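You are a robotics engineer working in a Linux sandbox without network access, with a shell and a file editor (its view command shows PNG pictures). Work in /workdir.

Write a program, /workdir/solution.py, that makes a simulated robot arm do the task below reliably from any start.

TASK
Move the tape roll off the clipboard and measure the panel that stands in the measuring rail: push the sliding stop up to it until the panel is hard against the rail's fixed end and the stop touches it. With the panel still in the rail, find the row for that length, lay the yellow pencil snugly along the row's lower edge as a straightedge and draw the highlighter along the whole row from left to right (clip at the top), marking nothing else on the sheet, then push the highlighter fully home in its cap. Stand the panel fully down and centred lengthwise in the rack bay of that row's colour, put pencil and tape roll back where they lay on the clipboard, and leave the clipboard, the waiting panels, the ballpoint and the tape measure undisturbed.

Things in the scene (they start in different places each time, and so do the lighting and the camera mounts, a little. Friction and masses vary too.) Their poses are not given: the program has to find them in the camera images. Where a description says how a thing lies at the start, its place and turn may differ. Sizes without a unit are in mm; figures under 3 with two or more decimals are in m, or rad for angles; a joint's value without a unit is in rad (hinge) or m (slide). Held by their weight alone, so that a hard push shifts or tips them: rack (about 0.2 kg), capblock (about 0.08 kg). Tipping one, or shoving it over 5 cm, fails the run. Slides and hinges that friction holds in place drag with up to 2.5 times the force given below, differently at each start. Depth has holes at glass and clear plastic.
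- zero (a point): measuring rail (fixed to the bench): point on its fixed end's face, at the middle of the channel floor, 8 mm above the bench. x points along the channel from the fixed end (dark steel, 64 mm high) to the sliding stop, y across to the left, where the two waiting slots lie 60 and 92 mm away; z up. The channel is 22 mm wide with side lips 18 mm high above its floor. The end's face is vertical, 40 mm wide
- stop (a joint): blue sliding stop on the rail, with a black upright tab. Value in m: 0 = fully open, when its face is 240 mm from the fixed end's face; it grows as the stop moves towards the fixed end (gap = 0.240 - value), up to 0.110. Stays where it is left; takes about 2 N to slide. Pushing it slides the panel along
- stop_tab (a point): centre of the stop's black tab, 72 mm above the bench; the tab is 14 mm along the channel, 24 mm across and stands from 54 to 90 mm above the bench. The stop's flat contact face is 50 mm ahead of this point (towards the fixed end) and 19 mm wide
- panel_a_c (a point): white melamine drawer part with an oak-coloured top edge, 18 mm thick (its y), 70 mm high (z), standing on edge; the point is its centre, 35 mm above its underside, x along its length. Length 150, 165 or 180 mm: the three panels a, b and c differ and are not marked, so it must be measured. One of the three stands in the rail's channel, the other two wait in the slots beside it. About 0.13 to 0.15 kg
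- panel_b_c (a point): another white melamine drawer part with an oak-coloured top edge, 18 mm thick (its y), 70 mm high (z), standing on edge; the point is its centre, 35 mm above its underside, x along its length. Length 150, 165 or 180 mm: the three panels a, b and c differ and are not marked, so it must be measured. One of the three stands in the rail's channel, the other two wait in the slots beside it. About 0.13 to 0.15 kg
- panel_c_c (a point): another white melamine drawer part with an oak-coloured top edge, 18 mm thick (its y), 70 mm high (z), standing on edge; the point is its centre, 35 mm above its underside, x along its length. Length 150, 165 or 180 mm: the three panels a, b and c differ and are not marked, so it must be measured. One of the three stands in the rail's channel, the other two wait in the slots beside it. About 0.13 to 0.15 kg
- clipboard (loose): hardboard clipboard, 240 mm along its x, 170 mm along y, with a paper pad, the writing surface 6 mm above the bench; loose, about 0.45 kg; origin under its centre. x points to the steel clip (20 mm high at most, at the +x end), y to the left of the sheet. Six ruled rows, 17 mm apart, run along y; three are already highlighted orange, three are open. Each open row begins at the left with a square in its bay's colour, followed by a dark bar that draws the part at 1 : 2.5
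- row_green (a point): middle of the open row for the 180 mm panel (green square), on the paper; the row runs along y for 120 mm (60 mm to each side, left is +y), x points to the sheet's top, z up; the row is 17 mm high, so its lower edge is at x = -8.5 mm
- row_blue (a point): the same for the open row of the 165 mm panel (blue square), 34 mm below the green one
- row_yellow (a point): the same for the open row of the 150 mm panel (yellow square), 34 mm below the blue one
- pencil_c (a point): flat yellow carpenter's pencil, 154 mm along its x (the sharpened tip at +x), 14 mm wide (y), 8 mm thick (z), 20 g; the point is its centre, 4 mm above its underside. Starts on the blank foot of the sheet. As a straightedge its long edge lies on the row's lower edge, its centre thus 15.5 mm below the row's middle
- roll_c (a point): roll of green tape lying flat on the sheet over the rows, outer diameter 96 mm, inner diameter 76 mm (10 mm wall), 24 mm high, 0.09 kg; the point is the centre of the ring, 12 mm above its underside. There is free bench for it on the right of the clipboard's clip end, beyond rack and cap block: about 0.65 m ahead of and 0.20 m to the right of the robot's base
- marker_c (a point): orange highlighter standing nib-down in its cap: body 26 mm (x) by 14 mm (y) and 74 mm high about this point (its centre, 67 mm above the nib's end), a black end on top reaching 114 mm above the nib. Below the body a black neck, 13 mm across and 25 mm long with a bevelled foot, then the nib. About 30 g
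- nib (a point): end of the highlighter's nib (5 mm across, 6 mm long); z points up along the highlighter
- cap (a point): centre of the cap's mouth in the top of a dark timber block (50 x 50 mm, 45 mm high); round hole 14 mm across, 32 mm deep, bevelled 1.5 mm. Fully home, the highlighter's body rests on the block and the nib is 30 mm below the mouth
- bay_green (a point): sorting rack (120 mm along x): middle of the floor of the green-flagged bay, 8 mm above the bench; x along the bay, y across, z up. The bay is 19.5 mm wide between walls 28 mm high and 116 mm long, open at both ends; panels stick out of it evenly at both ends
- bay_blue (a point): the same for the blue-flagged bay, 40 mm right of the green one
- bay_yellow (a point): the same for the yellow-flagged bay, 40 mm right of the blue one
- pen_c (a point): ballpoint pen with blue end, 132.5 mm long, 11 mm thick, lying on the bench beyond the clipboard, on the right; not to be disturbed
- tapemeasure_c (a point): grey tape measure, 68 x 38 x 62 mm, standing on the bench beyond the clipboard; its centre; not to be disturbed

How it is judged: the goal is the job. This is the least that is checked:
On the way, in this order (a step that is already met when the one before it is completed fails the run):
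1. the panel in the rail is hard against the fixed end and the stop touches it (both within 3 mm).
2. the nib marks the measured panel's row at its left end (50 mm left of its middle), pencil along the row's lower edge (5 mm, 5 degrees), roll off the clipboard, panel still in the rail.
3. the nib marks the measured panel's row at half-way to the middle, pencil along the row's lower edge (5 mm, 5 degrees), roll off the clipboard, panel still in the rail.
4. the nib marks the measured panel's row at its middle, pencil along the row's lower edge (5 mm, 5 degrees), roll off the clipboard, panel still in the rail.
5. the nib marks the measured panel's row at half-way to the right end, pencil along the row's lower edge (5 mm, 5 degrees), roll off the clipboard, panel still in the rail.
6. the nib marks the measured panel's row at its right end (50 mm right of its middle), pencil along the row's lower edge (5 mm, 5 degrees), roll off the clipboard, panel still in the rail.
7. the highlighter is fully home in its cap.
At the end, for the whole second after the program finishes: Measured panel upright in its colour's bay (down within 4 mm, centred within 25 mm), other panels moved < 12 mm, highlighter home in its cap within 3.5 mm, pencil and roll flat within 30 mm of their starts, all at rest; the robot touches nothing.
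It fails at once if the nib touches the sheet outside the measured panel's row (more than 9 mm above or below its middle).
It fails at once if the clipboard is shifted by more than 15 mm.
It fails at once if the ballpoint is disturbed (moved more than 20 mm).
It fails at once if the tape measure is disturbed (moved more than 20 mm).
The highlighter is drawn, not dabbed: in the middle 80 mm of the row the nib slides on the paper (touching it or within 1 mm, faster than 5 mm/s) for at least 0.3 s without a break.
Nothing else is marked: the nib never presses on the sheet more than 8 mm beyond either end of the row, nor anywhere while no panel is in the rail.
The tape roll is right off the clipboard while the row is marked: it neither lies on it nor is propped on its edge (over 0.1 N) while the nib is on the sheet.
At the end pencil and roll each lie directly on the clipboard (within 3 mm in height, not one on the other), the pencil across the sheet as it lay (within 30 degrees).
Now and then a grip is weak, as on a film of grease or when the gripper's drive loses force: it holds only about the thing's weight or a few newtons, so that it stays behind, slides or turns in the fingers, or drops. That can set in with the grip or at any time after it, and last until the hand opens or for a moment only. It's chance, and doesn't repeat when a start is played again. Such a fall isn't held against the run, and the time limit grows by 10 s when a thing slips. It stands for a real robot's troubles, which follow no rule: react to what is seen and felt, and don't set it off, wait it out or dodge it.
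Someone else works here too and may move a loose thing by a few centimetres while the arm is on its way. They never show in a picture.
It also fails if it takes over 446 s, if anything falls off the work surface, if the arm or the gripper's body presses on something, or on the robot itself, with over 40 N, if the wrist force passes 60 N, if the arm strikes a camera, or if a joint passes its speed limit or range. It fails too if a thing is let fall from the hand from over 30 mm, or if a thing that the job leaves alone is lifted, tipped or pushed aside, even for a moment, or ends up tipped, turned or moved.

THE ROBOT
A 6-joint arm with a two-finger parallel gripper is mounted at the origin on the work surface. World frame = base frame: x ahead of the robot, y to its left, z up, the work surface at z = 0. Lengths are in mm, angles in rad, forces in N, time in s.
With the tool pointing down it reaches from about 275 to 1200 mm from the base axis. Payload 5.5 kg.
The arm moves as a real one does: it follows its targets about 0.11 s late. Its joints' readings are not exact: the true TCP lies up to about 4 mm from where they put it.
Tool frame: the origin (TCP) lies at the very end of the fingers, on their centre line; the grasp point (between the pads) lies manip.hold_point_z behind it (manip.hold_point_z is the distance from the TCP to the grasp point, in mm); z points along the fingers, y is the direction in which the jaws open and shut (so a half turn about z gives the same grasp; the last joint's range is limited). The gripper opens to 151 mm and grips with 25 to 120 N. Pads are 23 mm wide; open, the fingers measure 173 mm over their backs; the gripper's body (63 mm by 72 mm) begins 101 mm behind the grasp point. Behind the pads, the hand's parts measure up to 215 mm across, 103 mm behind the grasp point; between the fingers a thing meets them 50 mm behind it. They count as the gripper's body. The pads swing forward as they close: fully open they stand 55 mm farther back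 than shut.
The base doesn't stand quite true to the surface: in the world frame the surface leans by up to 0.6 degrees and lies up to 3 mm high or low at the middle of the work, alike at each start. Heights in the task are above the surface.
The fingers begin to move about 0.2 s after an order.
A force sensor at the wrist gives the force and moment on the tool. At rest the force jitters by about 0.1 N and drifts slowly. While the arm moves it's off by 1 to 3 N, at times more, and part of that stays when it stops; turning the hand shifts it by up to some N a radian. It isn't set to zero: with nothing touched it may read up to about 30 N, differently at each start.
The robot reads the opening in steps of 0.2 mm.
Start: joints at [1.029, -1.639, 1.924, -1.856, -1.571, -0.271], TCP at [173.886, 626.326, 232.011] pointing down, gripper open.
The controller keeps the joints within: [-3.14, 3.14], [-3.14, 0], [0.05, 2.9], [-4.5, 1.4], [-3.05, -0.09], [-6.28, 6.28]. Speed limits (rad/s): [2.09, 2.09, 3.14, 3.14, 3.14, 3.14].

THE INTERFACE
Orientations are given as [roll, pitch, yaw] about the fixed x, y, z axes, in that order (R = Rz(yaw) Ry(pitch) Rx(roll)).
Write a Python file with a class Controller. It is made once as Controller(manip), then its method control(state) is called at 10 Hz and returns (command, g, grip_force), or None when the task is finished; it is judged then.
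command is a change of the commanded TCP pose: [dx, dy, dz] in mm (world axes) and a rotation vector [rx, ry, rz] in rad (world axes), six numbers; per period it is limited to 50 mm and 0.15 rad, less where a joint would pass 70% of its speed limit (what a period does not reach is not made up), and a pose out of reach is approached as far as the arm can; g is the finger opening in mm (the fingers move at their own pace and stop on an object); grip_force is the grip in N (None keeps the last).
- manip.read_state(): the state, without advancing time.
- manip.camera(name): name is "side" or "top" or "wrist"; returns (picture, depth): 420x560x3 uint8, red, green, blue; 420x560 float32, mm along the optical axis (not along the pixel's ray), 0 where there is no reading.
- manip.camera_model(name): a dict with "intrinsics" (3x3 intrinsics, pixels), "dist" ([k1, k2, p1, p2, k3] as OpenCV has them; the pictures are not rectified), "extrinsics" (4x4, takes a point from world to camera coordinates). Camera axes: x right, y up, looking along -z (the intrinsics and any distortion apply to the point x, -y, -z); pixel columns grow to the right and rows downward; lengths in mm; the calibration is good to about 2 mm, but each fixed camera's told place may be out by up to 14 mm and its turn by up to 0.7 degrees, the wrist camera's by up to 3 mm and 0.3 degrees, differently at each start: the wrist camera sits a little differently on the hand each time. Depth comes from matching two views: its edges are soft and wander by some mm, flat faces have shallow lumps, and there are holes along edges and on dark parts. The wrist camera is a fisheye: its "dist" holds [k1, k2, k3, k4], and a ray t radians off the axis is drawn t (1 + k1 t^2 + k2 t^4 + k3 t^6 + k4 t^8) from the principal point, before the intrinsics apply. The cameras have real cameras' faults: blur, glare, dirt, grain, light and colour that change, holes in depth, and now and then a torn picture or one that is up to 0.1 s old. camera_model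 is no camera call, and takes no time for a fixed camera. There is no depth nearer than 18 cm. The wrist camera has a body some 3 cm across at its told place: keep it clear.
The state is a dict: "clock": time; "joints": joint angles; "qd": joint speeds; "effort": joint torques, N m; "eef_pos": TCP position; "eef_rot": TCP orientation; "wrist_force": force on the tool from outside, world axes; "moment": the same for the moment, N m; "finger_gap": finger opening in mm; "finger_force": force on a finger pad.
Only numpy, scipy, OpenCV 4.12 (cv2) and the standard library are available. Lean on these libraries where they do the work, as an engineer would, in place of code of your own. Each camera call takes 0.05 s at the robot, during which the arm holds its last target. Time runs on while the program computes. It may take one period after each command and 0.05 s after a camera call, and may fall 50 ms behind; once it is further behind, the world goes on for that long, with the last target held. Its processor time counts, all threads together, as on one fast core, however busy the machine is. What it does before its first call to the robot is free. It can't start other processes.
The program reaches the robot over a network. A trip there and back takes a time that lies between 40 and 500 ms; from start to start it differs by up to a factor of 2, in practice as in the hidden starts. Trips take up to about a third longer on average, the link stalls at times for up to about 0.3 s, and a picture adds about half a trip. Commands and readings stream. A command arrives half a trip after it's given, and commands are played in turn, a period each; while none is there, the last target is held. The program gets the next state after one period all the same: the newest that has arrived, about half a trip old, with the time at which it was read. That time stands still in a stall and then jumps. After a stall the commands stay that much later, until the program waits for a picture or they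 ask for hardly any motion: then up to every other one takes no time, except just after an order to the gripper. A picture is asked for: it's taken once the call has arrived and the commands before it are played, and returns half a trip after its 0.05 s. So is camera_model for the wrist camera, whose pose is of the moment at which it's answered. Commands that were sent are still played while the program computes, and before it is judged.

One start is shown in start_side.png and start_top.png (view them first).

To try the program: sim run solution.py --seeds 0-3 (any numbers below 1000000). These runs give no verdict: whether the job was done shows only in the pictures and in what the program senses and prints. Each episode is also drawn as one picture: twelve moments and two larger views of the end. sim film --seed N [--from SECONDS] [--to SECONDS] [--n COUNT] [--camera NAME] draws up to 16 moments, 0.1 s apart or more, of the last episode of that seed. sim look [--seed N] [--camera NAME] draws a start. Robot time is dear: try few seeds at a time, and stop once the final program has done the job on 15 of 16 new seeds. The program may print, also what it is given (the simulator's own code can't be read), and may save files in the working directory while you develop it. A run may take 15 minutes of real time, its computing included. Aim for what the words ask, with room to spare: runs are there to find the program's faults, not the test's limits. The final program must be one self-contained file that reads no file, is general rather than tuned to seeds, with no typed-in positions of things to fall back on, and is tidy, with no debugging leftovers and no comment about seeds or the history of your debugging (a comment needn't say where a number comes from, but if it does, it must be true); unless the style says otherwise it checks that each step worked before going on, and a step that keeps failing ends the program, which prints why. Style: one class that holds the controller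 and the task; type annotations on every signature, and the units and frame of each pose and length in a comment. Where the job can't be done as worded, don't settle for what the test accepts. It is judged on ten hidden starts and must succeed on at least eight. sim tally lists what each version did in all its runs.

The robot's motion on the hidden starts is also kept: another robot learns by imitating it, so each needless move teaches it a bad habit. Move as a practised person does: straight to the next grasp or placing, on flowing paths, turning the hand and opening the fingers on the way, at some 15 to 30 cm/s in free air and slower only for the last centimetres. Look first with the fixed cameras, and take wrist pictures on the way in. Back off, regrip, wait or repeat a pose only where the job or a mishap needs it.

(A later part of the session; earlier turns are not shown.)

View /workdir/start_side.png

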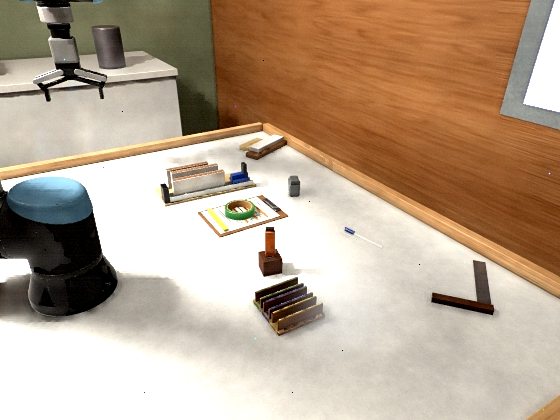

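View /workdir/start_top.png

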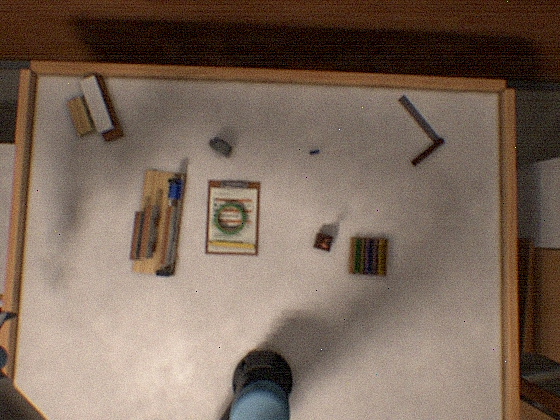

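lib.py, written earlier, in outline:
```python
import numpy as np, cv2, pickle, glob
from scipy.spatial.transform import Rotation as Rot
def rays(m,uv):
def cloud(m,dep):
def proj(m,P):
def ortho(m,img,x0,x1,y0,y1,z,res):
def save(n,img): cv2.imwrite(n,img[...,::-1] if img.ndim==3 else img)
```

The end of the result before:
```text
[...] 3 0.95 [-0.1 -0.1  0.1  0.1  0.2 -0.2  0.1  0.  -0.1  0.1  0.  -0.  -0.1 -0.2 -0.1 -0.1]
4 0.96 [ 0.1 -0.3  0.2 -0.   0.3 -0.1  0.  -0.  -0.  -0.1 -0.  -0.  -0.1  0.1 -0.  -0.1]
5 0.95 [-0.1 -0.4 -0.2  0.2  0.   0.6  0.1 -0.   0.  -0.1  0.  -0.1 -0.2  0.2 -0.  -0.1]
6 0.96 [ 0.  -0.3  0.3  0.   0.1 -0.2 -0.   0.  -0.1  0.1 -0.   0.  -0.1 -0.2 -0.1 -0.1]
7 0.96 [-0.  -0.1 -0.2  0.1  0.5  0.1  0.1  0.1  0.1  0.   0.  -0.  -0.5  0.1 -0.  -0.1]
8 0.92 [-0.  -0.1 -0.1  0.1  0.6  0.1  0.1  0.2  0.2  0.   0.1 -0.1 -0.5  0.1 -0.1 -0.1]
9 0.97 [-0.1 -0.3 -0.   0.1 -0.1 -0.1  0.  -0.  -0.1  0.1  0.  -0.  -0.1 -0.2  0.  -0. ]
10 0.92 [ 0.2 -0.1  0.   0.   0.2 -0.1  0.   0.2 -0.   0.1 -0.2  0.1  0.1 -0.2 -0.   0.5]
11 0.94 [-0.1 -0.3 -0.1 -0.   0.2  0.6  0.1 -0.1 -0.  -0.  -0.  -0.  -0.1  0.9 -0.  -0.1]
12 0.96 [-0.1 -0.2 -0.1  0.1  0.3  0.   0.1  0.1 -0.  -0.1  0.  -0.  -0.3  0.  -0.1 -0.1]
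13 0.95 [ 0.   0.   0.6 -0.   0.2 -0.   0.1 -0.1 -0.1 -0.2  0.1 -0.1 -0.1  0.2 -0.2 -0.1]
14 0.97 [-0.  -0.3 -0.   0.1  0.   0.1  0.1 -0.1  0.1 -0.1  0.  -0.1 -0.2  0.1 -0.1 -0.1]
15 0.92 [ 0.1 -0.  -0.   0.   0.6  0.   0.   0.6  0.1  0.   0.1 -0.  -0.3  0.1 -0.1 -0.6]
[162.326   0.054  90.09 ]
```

```bash
cd /workdir; cat > solution.py <<'E'
"""Measure a panel, highlight its row on the cutting list and sort it into the rack.

Lengths are in mm, angles in rad, forces in N, times in s.
A "spot" is a thing's place on the bench: [x, y, yaw] in the world frame.
A "pose" is the TCP's: [x, y, z, yaw, pitch, roll] in the world frame, pitch = roll = 0 pointing down.
A "height" is measured from the bench, a "z" in the world frame.
"""
from collections.abc import Callable, Generator, Iterable, Sequence
from types import SimpleNamespace
from typing import Any

import cv2
import numpy as np
from scipy import ndimage
from scipy.optimize import least_squares
from scipy.spatial import ConvexHull, cKDTree
from scipy.spatial.transform import Rotation

Array = np.ndarray
View = SimpleNamespace                   # one picture with its camera and point cloud, see _view
Steps = Generator[Array, None, Any]      # yields one commanded pose per control period

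PERIOD = 0.1                             # s
FAST, SLOW = 250.0, 60.0                 # mm/s, in free air and on the last centimetres
TURN_RATE = 1.2                          # rad/s
STIFFNESS = 45.0                         # N/mm of the arm against something rigid
TRIES = 3

# Hand, tool frame, mm.
LINK = 80.0                              # radius on which the pads swing
FINGER = 11.0                            # from a pad's face to its finger's back
HAND_EDGES = np.array([                  # outline of the open hand's +y half in the wrist picture
    [[-9, 76.01, -55], [8, 76.01, -55]], [[11.33, 78, -55], [11.33, 83, -55]],
    [[11.5, 85.13, -63], [11.5, 85.13, -88]], [[12.8, 14, -117.17], [12.8, 72, -98.95]],
    [[12, 7.85, -128], [15, 7.85, -128]], [[16, 0, -133.22], [16, 6, -133.22]],
    [[16, 26, -172.76], [16, 0, -172.76]], [[16, 34.16, -158], [16, 34.16, -171]]])

# Things, each in its own frame, mm.
FLOOR = 8.0                              # height of the rail's channel and of the rack's bays
PANEL_TOP = FLOOR + 70.0
STOP_BACK = 57.0                         # from the stop's face to the back of its tab
PAPER = 6.0                              # height of the writing surface
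ROW_X = {180: 38.5, 165: 4.5, 150: -29.5}    # panel length -> its row's middle on the clipboard
BAY_Y = {180: 40.0, 165: 0.0, 150: -40.0}    # panel length -> its bay's middle in the rack
WALL_TOP = FLOOR + 28.0
BLOCK_TOP = 45.0
NIB_HOME = BLOCK_TOP - 30.0              # height of the nib in its cap
MARKER_LENGTH = 114.0
PARK_HINT = np.array([650.0, -200.0])    # world x, y of the bench that the task names as free

# How far each thing's underside lies below the TCP when it is gripped, mm.
ROLL_HANG, PENCIL_HANG, MARKER_HANG, PANEL_HANG = -10.0, 2.0, 57.0, 42.0


class Controller:
    """Runs the job as a generator that yields the commanded TCP pose for each period."""

    def __init__(self, manip: Any) -> None:
        self.manip = manip
        self.state: dict[str, Any] = {}
        self.pose = np.zeros(6)                      # commanded pose
        self.opening = 151.0                         # commanded finger opening, mm
        self.grip = 25.0                             # commanded grip, N
        self.load: tuple[float, ...] | None = None   # held thing: half sizes in tool x, y and hang, mm
        self.lenses: dict[str, SimpleNamespace] = {}
        self.mount = np.eye(4)                       # wrist camera in the tool frame
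        self.spots: dict[str, Array] = {}            # where each thing was last seen
        self.homes: dict[str, Array] = {}            # start spots of roll and pencil, clipboard frame
        self.solids: dict[str, Array] = {}           # obstacles as rows of world x, y and height
        self.levels: list[Array] = []                # bench under the wrist camera: world x, y, z, slopes
        self.length = 0                              # of the measured panel, mm
        self.job = self._run()

    def control(self, state: dict[str, Any]) -> tuple[Array, float, float] | None:
        self.state = state
        try:
            goal = next(self.job)
        except StopIteration:
            return None
        except RuntimeError as reason:
            print(f"Stopped: {reason}")
            return None
        turn = self._rotation(goal) * self._rotation(self.pose).inv()
        command = np.r_[goal[:3] - self.pose[:3], turn.as_rotvec()]
        self.pose = goal.copy()
        return command, self.opening, self.grip

    # ------------------------------------------------------------------ the job

    def _run(self) -> Steps:
        self.pose = np.r_[self.state["eef_pos"], self.state["eef_rot"][2], 0.0, 0.0]
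        self._calibrate_wrist()
        self._survey()
        yield from self._measure_panel()
        yield from self._move_roll(None)
        row = self._at(np.zeros(3), ROW_X[self.length] - 15.5, 0.0, np.pi / 2)
        yield from self._move_pencil(row)
        yield from self._take_marker()
        yield from self._draw_row()
        yield from self._cap_marker()
        yield from self._take_panel()
        yield from self._rack_panel()
        yield from self._move_pencil(self.homes["pencil"])
        yield from self._move_roll(self.homes["roll"])
        yield from self._move((self._raised(80), FAST))
        yield from self._look()

    def _measure_panel(self) -> Steps:
        """Push the stop home with the back of a finger and read the length from where it ends."""
        self.opening = 0.0
        yield from self._travel(self._pose(self._at(self.spots["rail"], 170, -45, np.pi / 2), 120))
        view = yield from self._look()
        rail = self._find_rail(view)
        _, seen = self._find_panel(view, rail)
        free = self.state["wrist_force"].copy()
        z = self._bench(view, self._at(rail, 240, 0)) + 72

        def behind(gap: float, z: float) -> Array:
            return self._pose(self._at(rail, gap + STOP_BACK + FINGER, 0, np.pi / 2), z)

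        expected = min(ROW_X, key=lambda length: abs(length - seen))
        yield from self._move((behind(248, z + 38), FAST), (behind(256, z), 150),
                              (behind(expected + 12, z), SLOW), (behind(expected + 2.5, z), 25))
        along = np.array([-np.cos(rail[2]), -np.sin(rail[2]), 0.0])
        if not (yield from self._feel(along, 20, 11, free)):
            raise RuntimeError("the stop met no resistance")
        gap = self._into(rail, self.state["eef_pos"][:2])[0] - STOP_BACK - FINGER
        self.length = min(ROW_X, key=lambda length: abs(length - gap))
        print(f"The panel measures {gap:.1f} mm (seen: {seen:.1f} mm): the {self.length} mm part")
        if self.length != expected or abs(gap - self.length) > 4:
            raise RuntimeError("stop and picture disagree about the panel's length")
        self.exit = [(behind(gap + 10, z + 3), SLOW), (behind(gap + 12, z + 40), FAST)]

    def _move_roll(self, home: Array | None) -> Steps:
        """Carry the roll to `home` (a spot in the clipboard frame), or off the clipboard."""
        self.opening = 120.0
        yaw = self.spots["clipboard"][2] + np.pi / 2
        yield from self._travel(self._pose(self._at(np.r_[self.spots["roll"][:2], yaw], -20, 0), 45))
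        view = yield from self._look()
        roll, under = self._find_roll(view)
        if home is None:
            board = self._find_clipboard(view)
            self.homes["roll"] = self._into(board, roll)
            goal, height = self._parking_spot(), 0.0
        else:
            goal, height = self._at(self.spots["clipboard"], *home), PAPER
        grasp = self._pose(np.r_[roll[:2], yaw], under + ROLL_HANG)
        yield from self._move((grasp + [0, 0, 22, 0, 0, 0], 150), (grasp, SLOW))
        yield from self._close("roll", 96, 86, (48, 48, ROLL_HANG))
        place = self._pose(np.r_[goal[:2], yaw], self._bench_z(goal) + height + ROLL_HANG + 1.5)
        self.exit = [(self._raised(15), 100)]
        yield from self._travel(place + [0, 0, 20, 0, 0, 0], (place, 40))
        yield from self._release("roll", goal, 120)

    def _move_pencil(self, goal: Array) -> Steps:
        """Lay the pencil at `goal`, a spot in the clipboard frame."""
        self.opening = 32.0
        yield from self._travel(self._pose(self._at(self.spots["pencil"], -25, 0), 55))
        view = yield from self._look()
        board = self._find_clipboard(view)
        pencil = self._find_pencil(view)
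        self.homes.setdefault("pencil", self._into(board, pencil))
        goal = self._at(board, *goal)
        grasp = self._pose(pencil, self._paper_z(view, pencil) + PENCIL_HANG)
        yield from self._move((grasp + [0, 0, 18, 0, 0, 0], 150), (grasp, 40))
        yield from self._close("pencil", 14, 4, (80, 7, PENCIL_HANG))
        place = self._pose(goal, grasp[2] + self._bench_z(goal) - self._bench_z(pencil) + 0.6)
        yield from self._move((self._raised(16), SLOW), (place + [0, 0, 16, 0, 0, 0], 150), (place, 35))
        yield from self._release("pencil", goal, 32)

    def _take_marker(self) -> Steps:
        self.opening = 40.0
        yield from self._travel(self._pose(self._at(self.spots["marker"], -25, 0), 150))
        view = yield from self._look()
        block = self._find_block(view)
        marker = self._find_marker(view, block)
        z = self._bench(view, block) + NIB_HOME + MARKER_HANG
        yield from self._move((self._pose(marker, z + 70), 150), (self._pose(marker, z + 20), 150),
                              (self._pose(marker, z), SLOW))
        self.grip = 40.0
        yield from self._close("marker", 14, 4, (13, 7, MARKER_HANG))
        self.exit = [(self._raised(25), SLOW), (self._raised(45), 150)]

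    def _draw_row(self) -> Steps:
        x = ROW_X[self.length]
        board = self.spots["clipboard"]
        yield from self._travel(self._pose(self._at(board, x - 10, 45), self._bench_z(board) + PAPER + MARKER_HANG + 25))
        view = yield from self._look()
        board = self._find_clipboard(view)
        self._find_pencil(view)
        free = self.state["wrist_force"].copy()
        left, right = self._at(board, x, 59), self._at(board, x, -59)
        z = self._paper_z(view, left) + MARKER_HANG
        yield from self._move((self._pose(left, z + 10), SLOW), (self._pose(left, z + 2), 25))
        if not (yield from self._feel(np.array([0, 0, -1.0]), 6, 2, free, 0.35)):
            raise RuntimeError("the nib did not meet the paper")
        print("nib contact", self.state["eef_pos"][2] - z)
        z = self.state["eef_pos"][2] - 4 / STIFFNESS
        yield self._pose(left, z)
        yield from self._hold(8)
        rise = self._bench_z(right) - self._bench_z(left)
        count = 45
        share = np.convolve(np.clip(np.arange(-2, count + 4) / count, 0, 1), np.ones(4) / 4, "valid")
        for s in share:
            force = self.state["wrist_force"][2] - free[2]
            z += 0.1 * np.clip(force - 4, -4, 10) / STIFFNESS
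            yield self._pose(left + s * (right - left), z + s * rise)
        self.exit = [(self._raised(20), SLOW)]

    def _cap_marker(self) -> Steps:
        block = self.spots["block"]
        yaw = self.spots["marker"][2]
        above = self._bench_z(block) + BLOCK_TOP + MARKER_HANG
        yield from self._travel(self._pose(self._at(np.r_[block[:2], yaw], -22, 0), above + 22))
        view = yield from self._look()
        block = self._find_block(view)
        free = self.state["wrist_force"].copy()
        spot = np.r_[block[:2], yaw]
        z = self._bench(view, block) + NIB_HOME + MARKER_HANG
        yield from self._move((self._pose(spot, z + 38), SLOW), (self._pose(spot, z + 20), 20), (self._pose(spot, z + 2), 30))
        ok = yield from self._feel(np.array([0, 0, -1.0]), 6, 6, free, 0.5)
        print("cap contact", ok, self.state["eef_pos"][2] - z)
        yield self._pose(spot, self.state["eef_pos"][2])
        yield from self._release("marker", spot, 40)
        self.exit = [(self._raised(70), 150)]
        self.grip = 25.0

    def _take_panel(self) -> Steps:
        rail = self.spots["rail"]
        self.opening = 36.0
        yield from self._travel(self._pose(self._at(rail, self.length / 2 - 25, 0), 110))
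        view = yield from self._look()
        panel, _ = self._find_panel(view, rail)
        z = self._bench(view, panel) + FLOOR + PANEL_HANG
        yield from self._move((self._pose(panel, z + 42), 150), (self._pose(panel, z), SLOW))
        yield from self._close("panel", 18, 8, (self.length / 2, 9, PANEL_HANG))
        self.exit = [(self._pose(self._at(panel, 0.7, 0), z + 20), SLOW), (self._pose(self._at(panel, 2, 0), z + 65), 150)]

    def _rack_panel(self) -> Steps:
        bay = self._at(self.spots["rack"], 0, BAY_Y[self.length])
        yield from self._travel(self._pose(self._at(bay, -35, 0), self._bench_z(bay) + WALL_TOP + PANEL_HANG + 18))
        view = yield from self._look()
        bay = self._at(self._find_rack(view), 0, BAY_Y[self.length])
        free = self.state["wrist_force"].copy()
        z = self._bench(view, bay) + FLOOR + PANEL_HANG
        yield from self._move((self._pose(bay, z + 36), SLOW), (self._pose(bay, z + 30), 25))
        down = np.array([0, 0, -1.0])
        if (yield from self._feel(down, 4.5, 4, free)):
            raise RuntimeError("the panel sits on the rack's wall")
        yield from self._move((self._pose(bay, z + 2), 30))
        ok = yield from self._feel(down, 6, 4, free, 0.5)
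        print("bay contact", ok, self.state["eef_pos"][2] - z)
        yield self._pose(bay, self.state["eef_pos"][2])
        yield from self._release("panel", bay, 32)
        self.exit = [(self._raised(45), 150)]

    # ------------------------------------------------------------------ motion

    exit: list = []

    def _move(self, *legs: tuple[Array, float]) -> Steps:
        """Pass through the legs' poses, each reached at its speed (mm/s), with rounded corners."""
        legs, self.exit = (*self.exit, *legs), []
        poses = np.array([self.pose, *(pose for pose, _ in legs)])
        steps = np.diff(poses, axis=0)
        spans = np.maximum(np.linalg.norm(steps[:, :3], axis=1) / [speed for _, speed in legs],
                           np.linalg.norm(steps[:, 3:], axis=1) / TURN_RATE)
        times = np.r_[0, np.cumsum(spans + 1e-6)]
        ticks = np.arange(-2, np.ceil(times[-1] / PERIOD) + 4) * PERIOD
        yield from np.transpose([np.convolve(np.interp(ticks, times, axis), np.array([1, 2, 2, 1]) / 6, "valid")
                                 for axis in poses.T])

    def _travel(self, goal: Array, *then: tuple[Array, float]) -> Steps:
        """Go to the pose `goal` on the lowest arch that clears every known obstacle."""
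        start = self.exit[-1][0] if self.exit else self.pose
        share = np.linspace(0, 1, 25)
        path = start + share[:, None] * (goal - start)
        path[:, 2] = np.maximum(path[:, 2], [self._clear_z(pose, 20) + 15 for pose in path])
        hull = ConvexHull(np.r_[np.c_[share, path[:, 2]], [[0, -1e3], [1, -1e3]]])
        corners = sorted(i for i in hull.vertices if i < len(share))
        yield from self._move(*[(path[i], FAST) for i in corners], *then)

    def _clear_z(self, pose: Array, margin: float) -> float:
        """The lowest TCP z at which hand and load, widened by `margin` mm, touch no obstacle."""
        solids = np.vstack(list(self.solids.values()))
        x, y = np.abs(self._into(pose[[0, 1, 3]], solids[:, :2])).T - margin
        half, back = self.opening / 2, self._pad_back(self.opening)
        parts = [(12, half + FINGER, -back), (25, half + 45, -back - 35), (36, 60, -115)]
        if self.load:
            parts.append(self.load)
        return self._bench_z(pose) + max(np.max(solids[(x < a) & (y < b), 2], initial=0.0) + hang
                                         for a, b, hang in parts)

    def _feel(self, direction: Array, reach: float, force: float, free: Array, lead: float = 0.6) -> Steps:
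        """Creep along the world `direction` for up to `reach` mm; true if `force` N oppose it.

        The target stays within `lead` mm of the last reported position, which bounds the force
        however late the reports come. `free` is the wrist force with nothing touched.
        """
        start, sent = self.pose.copy(), 0.0
        for _ in range(int(reach * 30) + 30):
            done = (self.state["eef_pos"] - start[:3]) @ direction
            if done > -3 and (free - self.state["wrist_force"]) @ direction > force:
                return True
            if done > reach:
                break
            sent = np.clip(done + lead, sent, sent + lead / 3)
            yield start + np.r_[sent * direction, 0, 0, 0]
        return False

    def _hold(self, periods: int) -> Steps:
        for _ in range(periods):
            yield self.pose

    def _close(self, name: str, width: float, opening: float, load: tuple[float, ...]) -> Steps:
        yield from self._hold(1)
        self.opening = opening
        for _ in range(40):
            yield self.pose
            if self.state["finger_force"] > 0.6 * self.grip and abs(self.state["finger_gap"] - width) < 3:
                break
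        else:
            raise RuntimeError(f"no grip on {name}")
        self.load = load
        self.solids.pop(name, None)

    def _release(self, name: str, spot: Array, opening: float) -> Steps:
        yield from self._hold(1)
        width = self.state["finger_gap"]
        self.opening = opening
        for _ in range(40):
            yield self.pose
            if self.state["finger_gap"] > width + 5:
                break
        self.load = None
        self._note(name, spot)
        self.exit = [(self._raised(20), 120)]

    # ------------------------------------------------------------------ geometry

    @staticmethod
    def _rotation(pose: Array) -> Rotation:
        return Rotation.from_euler("xyz", [np.pi + pose[5], pose[4], pose[3]])

    @staticmethod
    def _frame(rotation: Rotation, origin: Array) -> Array:
        return np.block([[rotation.as_matrix(), np.reshape(origin, (3, 1))], [np.array([[0, 0, 0, 1.0]])]])

    @staticmethod
    def _apply(frame: Array, points: Array) -> Array:
        return points @ frame[:3, :3].T + frame[:3, 3]

    @staticmethod
    def _pose(spot: Array, z: float) -> Array:
        return np.array([spot[0], spot[1], z, spot[2], 0.0, 0.0])

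    def _raised(self, by: float) -> Array:
        return self.pose + [0, 0, by, 0, 0, 0]

    @staticmethod
    def _at(spot: Array, x: Any, y: Any, yaw: float = 0.0) -> Array:
        """The world spot(s) lying at x, y, yaw in the frame of `spot`."""
        c, s = np.cos(spot[2]), np.sin(spot[2])
        return np.stack(np.broadcast_arrays(spot[0] + c * x - s * y, spot[1] + s * x + c * y, spot[2] + yaw), -1)

    @staticmethod
    def _into(spot: Array, world: Array) -> Array:
        """World points (x, y) or a world spot, expressed in the frame of `spot`."""
        c, s = np.cos(spot[2]), np.sin(spot[2])
        size = world.shape[-1]
        return (world - spot[:size]) @ np.array([[c, -s, 0], [s, c, 0], [0, 0, 1]])[:size, :size]

    @staticmethod
    def _pad_back(opening: float) -> float:
        """How far the fingertips stand behind the TCP at this opening, mm."""
        return LINK - np.sqrt(LINK ** 2 - (opening / 2) ** 2)

    @staticmethod
    def _box(x: Array, y: Array, x0: float, x1: float, y0: float, y1: float) -> Array:
        return ((x >= x0) & (x <= x1) & (y >= y0) & (y <= y1)).astype(float)

    @staticmethod
    def _outline(x0: float, x1: float, y0: float, y1: float, height: float) -> Array:
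        """A level rectangle's edges (-y, +x, +y, -x side), anticlockwise from above."""
        corners = np.array([[x0, y0, height], [x1, y0, height], [x1, y1, height], [x0, y1, height]], float)
        return np.stack([corners, np.roll(corners, -1, axis=0)], axis=1)

    def _note(self, name: str, spot: Array) -> Array:
        """Remember where a thing is, also as an obstacle."""
        half = (self.length or 180) / 2
        boxes = {"rail": [(-20, 310, -25, 115, 26), (-16, 0, -20, 20, 64), (0, 200, 48, 104, PANEL_TOP),
                          (150, 300, -12, 12, 90)],
                 "panel": [(-half, half, -9, 9, PANEL_TOP)], "clipboard": [(-120, 120, -85, 85, PAPER), (92, 120, -45, 45, 20)],
                 "pencil": [(-70, 86, -7, 7, 14)], "roll": [(-44, 44, -44, 44, 30)], "rack": [(-60, 60, -60, 60, WALL_TOP)],
                 "block": [(-25, 25, -25, 25, BLOCK_TOP)], "marker": [(-13, 13, -10, 10, NIB_HOME + MARKER_LENGTH)]}[name]
        cells = []
        for x0, x1, y0, y1, height in boxes:
            x, y = np.meshgrid(np.linspace(x0, x1, int((x1 - x0) / 8) + 2), np.linspace(y0, y1, int((y1 - y0) / 8) + 2))
            cells.append(np.c_[self._at(spot, x.ravel(), y.ravel())[:, :2], np.full(x.size, height)])
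        self.spots[name], self.solids[name] = spot, np.vstack(cells)
        return spot

    def _bench_z(self, where: Array) -> float:
        """The bench's z at world x, y, from the levels met under the wrist camera so far."""
        if not self.levels:
            return 0.0
        levels = np.array(self.levels)
        offsets = levels[:, :2] - where[:2]
        weights = 1 / (1 + (np.linalg.norm(offsets, axis=1) / 300) ** 2)
        rows = np.r_[np.c_[offsets, np.ones(len(levels))] * weights[:, None], 40 * np.eye(2, 3)]
        values = np.r_[levels[:, 2] * weights, 40 * levels[:, 3:].mean(axis=0)]
        return np.linalg.lstsq(rows, values, rcond=None)[0][2]

    def _parking_spot(self) -> Array:
        """Free bench for the roll with room for the fingers, near the place that the task names."""
        rack_x, rack_y = np.meshgrid(np.linspace(-95, 95, 20), [-50, 0, 50])
        panel_room = self._at(self.spots["rack"], rack_x.ravel(), rack_y.ravel())[:, :2]
        solids = np.vstack([cells for name, cells in self.solids.items() if name != "roll"])
        x, y = np.meshgrid(np.arange(330, 760, 10.0), np.arange(-450, 300, 10.0))
        spots = np.c_[x.ravel(), y.ravel()]
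        room = np.minimum(cKDTree(np.r_[solids[:, :2], panel_room]).query(spots)[0] - 88,
                          cKDTree(solids[solids[:, 2] > 40, :2]).query(spots)[0] - 125)
        cost = np.linalg.norm(spots - PARK_HINT, axis=1) + 0.8 * np.linalg.norm(spots - self.spots["roll"][:2], axis=1)
        marker = self.spots["marker"][:2]
        way = spots - self.spots["roll"][:2]
        share = np.clip(way @ (marker - self.spots["roll"][:2]) / np.maximum((way ** 2).sum(axis=1), 1), 0, 1)
        cost += 400 * (np.linalg.norm(self.spots["roll"][:2] + share[:, None] * way - marker, axis=1) < 100)
        if room.max() < 0:
            raise RuntimeError("there is no free bench for the roll")
        return np.r_[spots[np.argmin(np.where(room >= 0, cost, np.inf))], 0.0]

    # ------------------------------------------------------------------ cameras

    def _lens(self, name: str) -> SimpleNamespace:
        """A camera's optics and told frame (camera to world; x right, y down, z ahead)."""
        if name not in self.lenses:
            model = self.manip.camera_model(name)
            matrix, dist = np.array(model["intrinsics"], float), np.array(model["dist"], float)
            v, u = np.mgrid[:420, :560]
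            undistort = cv2.fisheye.undistortPoints if name == "wrist" else cv2.undistortPoints
            rays = undistort(np.stack([u, v], -1).reshape(-1, 1, 2).astype(np.float32), matrix, dist)
            rays = np.dstack([rays.reshape(420, 560, 2), np.ones((420, 560))])
            usable = np.hypot(u - matrix[0, 2], v - matrix[1, 2]) < 1.15 * matrix[0, 0]
            frame = np.linalg.inv(model["extrinsics"]) @ np.diag([1.0, -1, -1, 1])
            self.lenses[name] = SimpleNamespace(matrix=matrix, dist=dist, rays=rays, usable=usable, frame=frame)
        return self.lenses[name]

    def _project(self, lens: SimpleNamespace, frame: Array, points: Array) -> Array:
        """Pixels (column, row) of points given in the frame that the camera's `frame` is given in."""
        local = self._apply(np.linalg.inv(frame), points).reshape(-1, 1, 3)
        local[..., 2] = np.maximum(local[..., 2], 1.0)
        project = cv2.fisheye.projectPoints if len(lens.dist) == 4 else cv2.projectPoints
        return project(local, np.zeros(3), np.zeros(3), lens.matrix, lens.dist)[0].reshape(*points.shape[:-1], 2)

    def _look(self) -> Steps:
        """Let the arm settle and take a wrist picture."""
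        yield from self._hold(3)
        return self._view("wrist", *self.manip.camera("wrist"))

    def _view(self, name: str, picture: Array, depth: Array) -> View:
        """Turn a picture into world points, their heights over the bench, and colour measures."""
        lens = self._lens(name)
        tool = self._frame(self._rotation(self.pose), self.pose[:3])
        frame = tool @ self.mount if name == "wrist" else lens.frame
        clear = lens.usable & ~self._hand_mask() if name == "wrist" else lens.usable
        cloud = self._apply(frame, lens.rays * depth[..., None])
        valid = clear & (depth > 0)
        offsets = cloud[..., :2] - frame[:2, 3]
        near = valid & (np.abs(cloud[..., 2]) < 35) & (np.linalg.norm(offsets, axis=2) < (300 if name == "wrist" else 450))
        if near.sum() < 2000:
            raise RuntimeError(f"the {name} camera does not see the bench")
        rows, z = np.c_[offsets[near], np.ones(near.sum())][::5], cloud[near][::5, 2]
        keep = z < np.median(z) + 10
        for band in (5, 3, 2.5, 2, 2) if name == "wrist" else (10, 6, 5):
            plane = np.linalg.lstsq(rows[keep], z[keep], rcond=None)[0]
            keep = np.abs(z - rows @ plane + 0.1 * band) < band
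        plane = np.linalg.lstsq(rows[keep], z[keep], rcond=None)[0]
        if name == "wrist":
            self.levels.append(np.r_[frame[:2, 3], plane[2], plane[:2]])
        heights = cloud[..., 2] - offsets @ plane[:2] - plane[2]
        white = np.median(picture[near & (np.abs(heights) < 3)], axis=0)
        red, green, blue = cv2.split(cv2.GaussianBlur((picture / white).astype(np.float32), (0, 0), 0.6))
        grey = (red + green + blue) / 3
        return View(lens=lens, frame=frame, tool=tool, plane=plane, clear=clear, valid=valid, cloud=cloud,
                    points=np.c_[cloud[valid][:, :2], heights[valid]], grey=grey,
                    red=(red - green) / (grey + 0.15), green=(green - np.maximum(red, blue)) / (grey + 0.15),
                    blue=(blue - np.maximum(red, green)) / (grey + 0.15),
                    yellow=(np.minimum(red, green) - blue - np.abs(red - green)) / (grey + 0.15))

    def _hand_mask(self) -> Array:
        """The wrist picture's pixels that the hand and its load may cover."""
        gap = self.state["finger_gap"] if self.load else self.opening
        half, tip = gap / 2, -self._pad_back(gap)

        def corners(x: float, y0: float, y1: float, z0: float, z1: float) -> Array:
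            return np.array([[a, b, c] for a in (-x, x) for b in np.linspace(y0, y1, 5) for c in (z0, z1)], float)

        parts = [corners(12.5, half - 1, half + 13, tip + 1, tip - 45), corners(20, 0, 38, -130, -200),
                 np.r_[corners(14, half + 3, half + 22, tip - 38, tip - 55), corners(14, 6, 20, -118, -135)],
                 np.r_[corners(22, half + 14, half + 36, tip - 58, tip - 80), corners(22, 12, 36, -135, -160)]]
        if self.load:
            parts.append(corners(self.load[0] + 1, 0, self.load[1] + 1, self.load[2], -30))
        mask = np.zeros((420, 560), np.uint8)
        for part in parts:
            for side in (1, -1):
                pixels = self._project(self._lens("wrist"), self.mount, part * [1, side, 1])
                cv2.fillConvexPoly(mask, cv2.convexHull(np.round(pixels).astype(np.int32)), 1)
        return cv2.dilate(mask, np.ones((3, 3))) > 0

    def _calibrate_wrist(self) -> None:
        """Find how the wrist camera really sits, from the outline of the open hand in its picture."""
        lens = self._lens("wrist")
        told = np.linalg.inv(self._frame(self._rotation(self.pose), self.pose[:3])) @ lens.frame
        edges = np.r_[HAND_EDGES, (HAND_EDGES * [1, -1, 1])[:, ::-1]]
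        view = View(lens=lens, frame=told, clear=lens.usable)

        def mount(error: Array) -> Array:
            return self._frame(Rotation.from_rotvec(error[3:]) * Rotation.from_matrix(told[:3, :3]), told[:3, 3] + error[:3])

        for _ in range(TRIES):
            grey = cv2.GaussianBlur(self.manip.camera("wrist")[0].mean(axis=2, dtype=np.float32), (0, 0), 0.6)
            error, share = self._fit(view, grey, lambda e: self._apply(told @ np.linalg.inv(mount(e)), edges),
                                     np.zeros(6), [3, 3, 3, 0.005, 0.005, 0.005], (9, 6, 3, 2))
            if share > 0.8:
                self.mount = mount(error)
                return
        raise RuntimeError("the wrist camera does not show the hand as expected")

    def _bench(self, view: View, where: Array) -> Any:
        """The bench's z at world x, y as this view has it."""
        return (where[..., :2] - view.frame[:2, 3]) @ view.plane[:2] + view.plane[2]

    def _placed(self, view: View, spot: Array, points: Array) -> Array:
        """World coordinates of points given as x, y in the frame of `spot` and height."""
        world = self._at(spot, points[..., 0], points[..., 1])
        world[..., 2] = points[..., 2] + self._bench(view, world)
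        return world

    def _heights_in(self, view: View, spot: Array, *box: float) -> Array:
        """Heights of the view's points within a rectangle (x0, x1, y0, y1) in the frame of `spot`."""
        return view.points[self._box(*self._into(spot, view.points[:, :2]).T, *box) > 0, 2]

    def _paper_z(self, view: View, where: Array) -> float:
        heights = self._heights_in(view, self.spots["clipboard"], -100, 85, -70, 70)
        return self._bench(view, where) + np.median(heights[np.abs(heights - PAPER) < 3])

    # ------------------------------------------------------------------ image search and fit

    @staticmethod
    def _grid(centre: Sequence[float], reach: float, cell: float) -> Array:
        """World x, y of a square plan's cells."""
        axis = np.arange(-int(reach / cell), int(reach / cell) + 1) * cell
        return np.stack(np.meshgrid(centre[0] + axis, centre[1] + axis, indexing="ij"), -1)

    @staticmethod
    def _relief(view: View, grid: Array) -> Array:
        """Height seen at each cell of a plan, NaN where there is no reading."""
        xy = view.points[:, :2]
        points = view.points[((xy > grid[0, 0] - 5) & (xy < grid[-1, -1] + 5)).all(axis=1)]
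        _, index = cKDTree(points[:, :2], balanced_tree=False).query(grid, distance_upper_bound=1.3 * (grid[1, 0, 0] - grid[0, 0, 0]))
        return np.r_[points[:, 2], np.nan][index]

    @staticmethod
    def _band(relief: Array, low: float, high: float) -> Array:
        """+1 where the height lies between low and high, -1 elsewhere, 0 where it is unknown."""
        return np.where(np.isnan(relief), 0.0, np.where((relief > low) & (relief < high), 1.0, -1.0))

    def _tint(self, view: View, colour: Array, level: float, grid: Array, height: float) -> Array:
        """A colour measure laid on a plan at this height: up to +1 above `level`, -1 below, 0 if hidden."""
        pixels = self._project(view.lens, view.frame, np.dstack([grid, self._bench(view, grid) + height]))
        layer = (np.clip(colour / level - 1, -1, 1) * view.clear).astype(np.float32)
        return cv2.remap(layer, pixels.astype(np.float32), None, cv2.INTER_LINEAR)

    def _search(self, layer: Array, grid: Array, shape: Callable[[Array, Array], Array], size: float,
                yaws: Iterable[float]) -> tuple[Array, float]:
        """The spot at which `shape` (+1 on the thing, -1 around it) matches best, and how well (up to 1)."""
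        local = self._grid((0, 0), size, grid[1, 0, 0] - grid[0, 0, 0])
        best = (np.zeros(3), -np.inf)
        for yaw in yaws:
            mask = shape(*np.moveaxis(self._into(np.array([0, 0, yaw]), local), -1, 0))
            weights = (mask > 0) / (2 * (mask > 0).sum()) - (mask < 0) / (2 * (mask < 0).sum())
            score = cv2.filter2D(layer.astype(np.float32), -1, weights.astype(np.float32), borderType=cv2.BORDER_CONSTANT)
            cell = np.unravel_index(score.argmax(), score.shape)
            if score[cell] > best[1]:
                best = (np.r_[grid[cell], yaw], float(score[cell]))
        return best

    def _fit(self, view: View, image: Array, model: Callable[[Array], Array], start: Array,
             spread: Sequence[float], reaches: Sequence[float] = (4, 2.5, 1.5)) -> tuple[Array, float]:
        """Fit a model's straight edges to the image's; also gives the share of them that was met.

        `model` maps the parameters to edges (n, 2, 3), each with the brighter side on its left as the
        camera sees it. `spread` is how far off `start` may be; `reaches` are search widths in pixels.
        """
        ends = self._project(view.lens, view.frame, model(start))
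        counts = np.maximum(np.linalg.norm(ends[:, 1] - ends[:, 0], axis=1) / 2, 3).astype(int)
        edge = np.repeat(np.arange(len(ends)), counts)
        along = np.concatenate([(np.arange(count) + 0.5) / count for count in counts])[:, None]

        def pixels(values: Array, shift: float = 0.0) -> Array:
            first, last = model(values)[edge].transpose(1, 0, 2)
            return self._project(view.lens, view.frame, first + (along + shift) * (last - first))

        values, spread = start, np.asarray(spread, float)
        for reach in reaches:
            here = pixels(values)
            normal = (pixels(values, 0.01) - here) @ np.array([[0, -1], [1, 0]])
            normal /= np.linalg.norm(normal, axis=1, keepdims=True) + 1e-12
            offsets = np.arange(-reach - 2, reach + 2.01, 0.125)
            lines = (here[:, None] + offsets[:, None] * normal[:, None]).astype(np.float32)
            slope = ndimage.gaussian_filter1d(cv2.remap(image, lines, None, cv2.INTER_LINEAR), 6, axis=1, order=1)[:, 16:-16]
            visible = cv2.remap(view.clear.astype(np.uint8), lines[:, 16:-16], None, cv2.INTER_NEAREST).all(axis=1)
            peak = slope.argmax(axis=1)
            use = visible & (peak > 0) & (peak < slope.shape[1] - 1) & (slope.max(axis=1) > 0)
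            if use.sum() < 6:
                return values, 0.0
            found = here + offsets[16 + peak, None] * normal

            def misses(trial: Array) -> Array:
                return ((pixels(trial) - found) * normal).sum(axis=1)[use]

            values = least_squares(lambda trial: np.r_[misses(trial), 0.3 * (trial - start) / spread], values,
                                   loss="cauchy", f_scale=max(0.4, reach / 4), x_scale=spread, max_nfev=12).x
        return values, (np.abs(misses(values)) < 0.8).sum() / visible.sum()

    # ------------------------------------------------------------------ finding the things

    def _rail_shape(self, x: Array, y: Array) -> Array:
        return (2 * (self._box(x, y, -16, 0, -20, 20) + self._box(x, y, 50, 150, -9, 9) + self._box(x, y, 50, 150, 52, 100))
                - self._box(x, y, -35, 0, -38, 38) - self._box(x, y, 0, 220, -30, 38) * (np.abs(y) > 16)
                - self._box(x, y, 50, 150, -9, 9) - self._box(x, y, 50, 150, 52, 100))

    def _clipboard_shape(self, x: Array, y: Array) -> Array:
        rim = self._box(x, y, -120, 120, -85, 85) - self._box(x, y, -111, 94, -75, 75) - self._box(x, y, 94.1, 120, -46, 46)
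        return 2 * rim - self._box(x, y, -130, 130, -95, 95) + self._box(x, y, -100, 85, -66, 66)

    @staticmethod
    def _roll_shape(x: Array, y: Array) -> Array:
        off = np.abs(np.hypot(x, y) - 44)
        return 2.0 * (off < 4.5) - (off < 14)

    def _slab(self, half_x: float, half_y: float, rim: float) -> Callable[[Array, Array], Array]:
        return lambda x, y: (2 * self._box(x, y, -half_x, half_x, -half_y, half_y)
                             - self._box(x, y, -half_x - rim, half_x + rim, -half_y - rim, half_y + rim))

    @staticmethod
    def _yaws(middle: float, reach: float, step: float) -> Array:
        return middle + np.arange(-round(reach / step), round(reach / step) + 1) * step

    def _survey(self) -> None:
        """Find every thing roughly in the top camera's picture."""
        view = self._view("top", *self.manip.camera("top"))
        grid = self._grid((560, 0), 600, 3.0)[80:-75]
        relief = self._relief(view, grid)
        ahead = self._yaws(0, 0.36, 0.03)
        found = {"rail": self._search(self._band(relief, 45, 100), grid, self._rail_shape, 225, ahead),
                 "clipboard": self._search(self._tint(view, view.red, 0.1, grid, PAPER), grid, self._clipboard_shape, 165, ahead),
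                 "roll": self._search(self._tint(view, view.green, 0.08, grid, 30), grid, self._roll_shape, 60, [0]),
                 "rack": self._search(self._band(relief, 12, 42), grid, self._slab(58, 58, 12), 100, ahead),
                 "marker": self._search(self._band(relief, 92, 160), grid, self._slab(12, 7, 9), 30, self._yaws(0, 1.4, 0.2))}
        found["block"] = (found["marker"][0], 1.0)
        close = self._grid(found["clipboard"][0], 160, 3.0)
        found["pencil"] = self._search(self._tint(view, view.yellow, 0.12, close, 14), close, self._slab(69, 7, 8), 80,
                                       found["clipboard"][0][2] + np.pi / 2 + ahead)
        for name, (spot, score) in found.items():
            if score < 0.25:
                raise RuntimeError(f"the top camera does not show the {name}")
            self._note(name, spot)
        self._note("panel", self._at(self.spots["rail"], 100, 0))
        known = cKDTree(np.vstack(list(self.solids.values()))[:, :2]).query(grid, distance_upper_bound=25)[0] < 25
        other = ndimage.median_filter(np.nan_to_num(relief), 3)
        # The ballpoint is clear: only its blue end has a colour, and its barrel is a hole in the depth.
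        blue = ndimage.binary_opening(self._tint(view, view.blue, 0.1, grid, 6) > 0) & ~known
        if blue.any():
            barrel = ndimage.binary_opening(np.isnan(relief), np.ones((1, 3))) & (ndimage.distance_transform_edt(~blue) < 135 / 3)
            other[(blue | barrel) & (other < 12)] = 12
        cells = ndimage.binary_opening(other > 11, np.ones((1, 3))) & ~known
        self.solids["other"] = np.c_[grid[cells], other[cells]]

    def _refine(self, view: View, name: str, image: Array, edges: Array, spot: Array, least: float,
                spread: Sequence[float] = (4, 4, 0.05)) -> Array:
        """Fit the spot of a thing whose edges are given in its own frame, and remember it."""
        spot, share = self._fit(view, image, lambda trial: self._placed(view, trial, edges), spot, spread)
        if share < least:
            raise RuntimeError(f"the {name} is not where it seemed to be")
        return self._note(name, spot)

    def _find_rail(self, view: View) -> Array:
        rail = self.spots["rail"]
        grid = self._grid(self._at(rail, 80, 20), 180, 2.0)
        rail, _ = self._search(self._band(self._relief(view, grid), 55, 85), grid, self._rail_shape, 225, self._yaws(rail[2], 0.1, 0.02))
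        panel, _ = self._find_panel(view, rail)
        rail = self._at(panel, self._into(panel, rail)[0], 0)
        return self._refine(view, "rail", -view.grey, self._outline(-16, 0, -20, 20, 64)[[0, 3]], rail, 0.5, (4, 2, 1e-4))

    def _find_panel(self, view: View, rail: Array) -> tuple[Array, float]:
        """The spot and length of the panel in the rail, from its oak top."""
        grid = self._grid(self._at(rail, 100, 0), 130, 2.0)
        layer = self._band(self._relief(view, grid), 70, 85) * (np.abs(self._into(rail, grid)[..., 1]) < 30)
        yaws = self._yaws(rail[2], 0.04, 0.02)
        (spot, _), length = max(((self._search(layer, grid, self._slab(length / 2, 9, 8), 105, yaws), length)
                                 for length in ([self.length] if self.length else ROW_X)), key=lambda hit: hit[0][1])

        def edges(values: Array) -> Array:
            return self._placed(view, values[:3], self._outline(-values[3] / 2, values[3] / 2, -8.5, 8.5, PANEL_TOP))

        values, share = self._fit(view, view.red, edges, np.r_[spot, length], (8, 4, 0.05, 0.01 if self.length else 15), (6, 3, 1.5))
        if share < 0.5:
            raise RuntimeError("no panel is seen in the rail")
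        return self._note("panel", values[:3]), values[3]

    def _find_clipboard(self, view: View) -> Array:
        board = self.spots["clipboard"]
        grid = self._grid(board, 190, 2.0)
        board, _ = self._search(self._tint(view, view.red, 0.12, grid, PAPER), grid, self._clipboard_shape, 165, self._yaws(board[2], 0.12, 0.02))
        edges = np.r_[self._outline(-120, 120, -85, 85, 3), self._outline(-110.5, 93.5, -74, 74, PAPER)[:, ::-1]]
        return self._refine(view, "clipboard", -view.grey, edges, board, 0.4)

    def _find_roll(self, view: View) -> tuple[Array, float]:
        """The roll's spot and the z of its underside."""
        grid = self._grid(self.spots["roll"], 150, 2.0)
        spot, _ = self._search(self._tint(view, view.green, 0.1, grid, 27), grid, self._roll_shape, 60, [0])
        ring = np.abs(np.linalg.norm(view.points[:, :2] - spot[:2], axis=1) - 43) < 3
        top = np.median(view.points[ring & (view.points[:, 2] > 18), 2])
        angles = np.linspace(0, 2 * np.pi, 25)
        circle = np.c_[40.5 * np.cos(angles), 40.5 * np.sin(angles), np.full(25, top)]
        spot = self._refine(view, "roll", view.green, np.stack([circle[1:], circle[:-1]], axis=1), spot, 0.4, (4, 4, 1e-4))
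        return spot, self._bench(view, spot) + top - 24

    def _find_pencil(self, view: View) -> Array:
        """The spot of the middle of the pencil's yellow part."""
        grid = self._grid(self.spots["pencil"], 150, 2.0)
        spot, _ = self._search(self._tint(view, view.yellow, 0.15, grid, 14), grid, self._slab(69, 7, 8), 80, self._yaws(self.spots["pencil"][2], 0.6, 0.03))
        return self._refine(view, "pencil", view.yellow, self._outline(-69, 69, -7, 7, PAPER + 8), spot, 0.4)

    def _find_block(self, view: View) -> Array:
        grid = self._grid(self.spots["block"], 120, 1.5)
        spot, _ = self._search(self._band(self._relief(view, grid), 39, 135), grid, self._slab(25, 25, 8), 48, self._yaws(0, np.pi / 4, 0.05))
        camera = self._into(spot, view.frame[:2, 3])
        # A side that faces the camera meets the bench at its foot, the others at their top.
        facing = np.array([-camera[1], camera[0], camera[1], -camera[0]]) > 25
        edges = np.where(facing[:, None, None], self._outline(-25, 25, -25, 25, 0), self._outline(-25, 25, -25, 25, BLOCK_TOP))
        return self._refine(view, "block", -view.grey, edges, spot, 0.4)

    def _find_marker(self, view: View, block: Array) -> Array:
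        grid = self._grid(block, 40, 1.0)
        top = NIB_HOME + MARKER_LENGTH
        spot, _ = self._search(self._band(self._relief(view, grid), top - 8, top + 8), grid, self._slab(11, 6, 8), 25, self._yaws(0, np.pi / 2, 0.05))
        spot = self._refine(view, "marker", -view.red, self._outline(-11.5, 11.5, -6, 6, top), spot, 0.0, (2, 2, 0.2))
        return self._note("marker", np.r_[block[:2], spot[2]])

    def _find_rack(self, view: View) -> Array:
        rack = self.spots["rack"]
        grid = self._grid(rack, 150, 1.5)
        walls = [bay + side * 12.5 for bay in BAY_Y.values() for side in (-1, 1)]

        def shape(x: Array, y: Array) -> Array:
            return 2 * sum(self._box(x, y, -58, 58, wall - 3, wall + 3) for wall in walls) - self._box(x, y, -68, 68, -68, 68)

        rack, _ = self._search(self._band(self._relief(view, grid), 24, 42), grid, shape, 100, self._yaws(rack[2], 0.3, 0.02))
        edges = np.concatenate([self._outline(-56, 56, wall - 2.5, wall + 2.5, WALL_TOP)[[0, 2]] for wall in walls])[1:-1]
        return self._refine(view, "rack", view.grey, edges, rack, 0.3, (0.5, 2, 0.03))
E
cat > dev_tail.py <<'E'

import pickle as _pk, time as _time
_Base=Controller
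class _Rec:
    def __init__(s,m,out,c): s.m=m;s.out=out;s.c=c
    def camera(s,n):
        r=s.m.camera(n);c=s.c
        s.out['pics'].append(dict(name=n,im=r[0],d=r[1].astype(np.float16) if False else r[1],pose=c.pose.copy(),opening=c.opening,load=c.load,state=c.state,spots=dict(c.spots),length=c.length,mount=c.mount.copy(),where=c.where(),levels=list(c.levels)))
        c.dump();return r
    def camera_model(s,n): r=s.m.camera_model(n);s.out['models'][n]=r;return r
    def __getattr__(s,k): return getattr(s.m,k)
class Controller(_Base):
    def __init__(s,m):
        s.out=dict(pics=[],models={},log=[]);s.fn=f'/workdir/d/r_{_time.time_ns()}';print('LOG',s.fn);s.np=0
        super().__init__(_Rec(m,s.out,s))
    def where(s):
        import sys
        f=sys._getframe();n=[]
        while f: n.append(f.f_code.co_name);f=f.f_back
        return [k for k in n[::-1] if k.startswith('_') and not k.startswith('__')]
    def stack(s):
        g=s.job;n=[]
        while g is not None and hasattr(g,'gi_code'): n.append(g.gi_code.co_name);g=g.gi_yieldfrom
        return n[1:]
    def dump(s):
        with open(s.fn+'.pk','ab') as f:
            _pk.dump(dict(pics=s.out['pics'],models=s.out['models'],log=s.out['log']),f)
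        s.out['pics']=[];s.out['log']=[]
    def control(s,st):
        try: r=super().control(st)
        except Exception:
            s.dump();raise
        s.out['log'].append((st,s.pose.copy(),s.opening,s.stack()))
        if r is None or len(s.out['log'])>=3: s.dump()
        return r
E
cat > devlib.py <<'E'
from lib import *
import importlib, solution as S, time, sys
def load(fn):
    o=dict(pics=[],models={},log=[])
    with open(fn,'rb') as f:
        while True:
            try: x=pickle.load(f)
            except Exception: break
            o['pics']+=x['pics'];o['log']+=x['log'];o['models'].update(x['models'])
    return o
class Fake:
    def __init__(s,models,pics): s.models=models;s.pics=pics
    def camera(s,n): return s.pics[n]
    def camera_model(s,n): return s.models[n]
class Dbg(S.Controller):
    draws=[];verbose=False
    def _fit(s,view,image,model,start,*a,**k):
        v,sh=super()._fit(view,image,model,start,*a,**k)
        E=model(v);t=np.linspace(0,1,12)[:,None,None]
        s.draws.append(s._project(view.lens,view.frame,(E[:,0]+t*(E[:,1]-E[:,0])).transpose(1,0,2)))
        s.info.append('fit %.2f d%s'%(sh,np.round(v-start,2)));return v,sh
    def _search(s,*a,**k):
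        r=super()._search(*a,**k);s.info.append('search %.2f'%r[1]);return r
def start(models,top,wr,st):
    c=Dbg(Fake(models,dict(top=top,wrist=wr)));c.info=[];c.draws=[];c.state=st
    c.pose=np.r_[st['eef_pos'],st['eef_rot'][2],0,0];c._calibrate_wrist();return c
def overlay(c,im,view=None,size=480,pad=15,gam=.75):
    P=np.concatenate([d.reshape(-1,2) for d in c.draws]);lo=P.min(0)-pad;hi=P.max(0)+pad;k=size/(hi-lo).max();mid=(lo+hi)/2
    A=np.array([[k,0,size/2-k*mid[0]],[0,k,size/2-k*mid[1]]])
    r=cv2.warpAffine(((im/255.)**gam*255).astype(np.uint8),A,(size,size),flags=cv2.INTER_CUBIC)
    if view is not None:
        m=cv2.warpAffine(view.clear.astype(np.uint8),A,(size,size));cv2.drawContours(r,cv2.findContours(m,cv2.RETR_LIST,cv2.CHAIN_APPROX_NONE)[0],-1,(255,0,255),1)
    for d in c.draws:
        for e in d:
            for p in e: cv2.circle(r,tuple(np.round((A@np.r_[p,1])*16).astype(int)),16,(0,255,255),-1,cv2.LINE_AA,4)
    c.draws=[];return r
def tile(ims,n):
    ims=list(ims)+[np.zeros_like(ims[0])]*(-len(ims)%n);return np.vstack([np.hstack(ims[i:i+n]) for i in range(0,len(ims),n)])
E
cat > t0.py <<'E'
from devlib import *
ims=[]
for f in sorted(glob.glob('d/s_*')):
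    o=pickle.load(open(f,'rb'));t=time.time();c=start(dict(top=o['top_m'],wrist=o['wrist_m']),o['top'][0],o['wrist'][0],o['st']);c._survey()
    p=c._parking_spot();print(f,c.info,round(time.time()-t,2),p)
    im=ortho(o['top_m'],o['top'][0][0],200,950,-600,600,5,2.5)
    for n,s in c.solids.items():
        for q in s: cv2.circle(im,(int((600-q[1])/2.5),int((950-q[0])/2.5)),0,(255,0,0) if n=='other' else (0,255,255))
    cv2.circle(im,(int((600-p[1])/2.5),int((950-p[0])/2.5)),19,(0,255,0));ims.append(im)
save('v.png',tile(ims,4))
E
python3 t0.py
```

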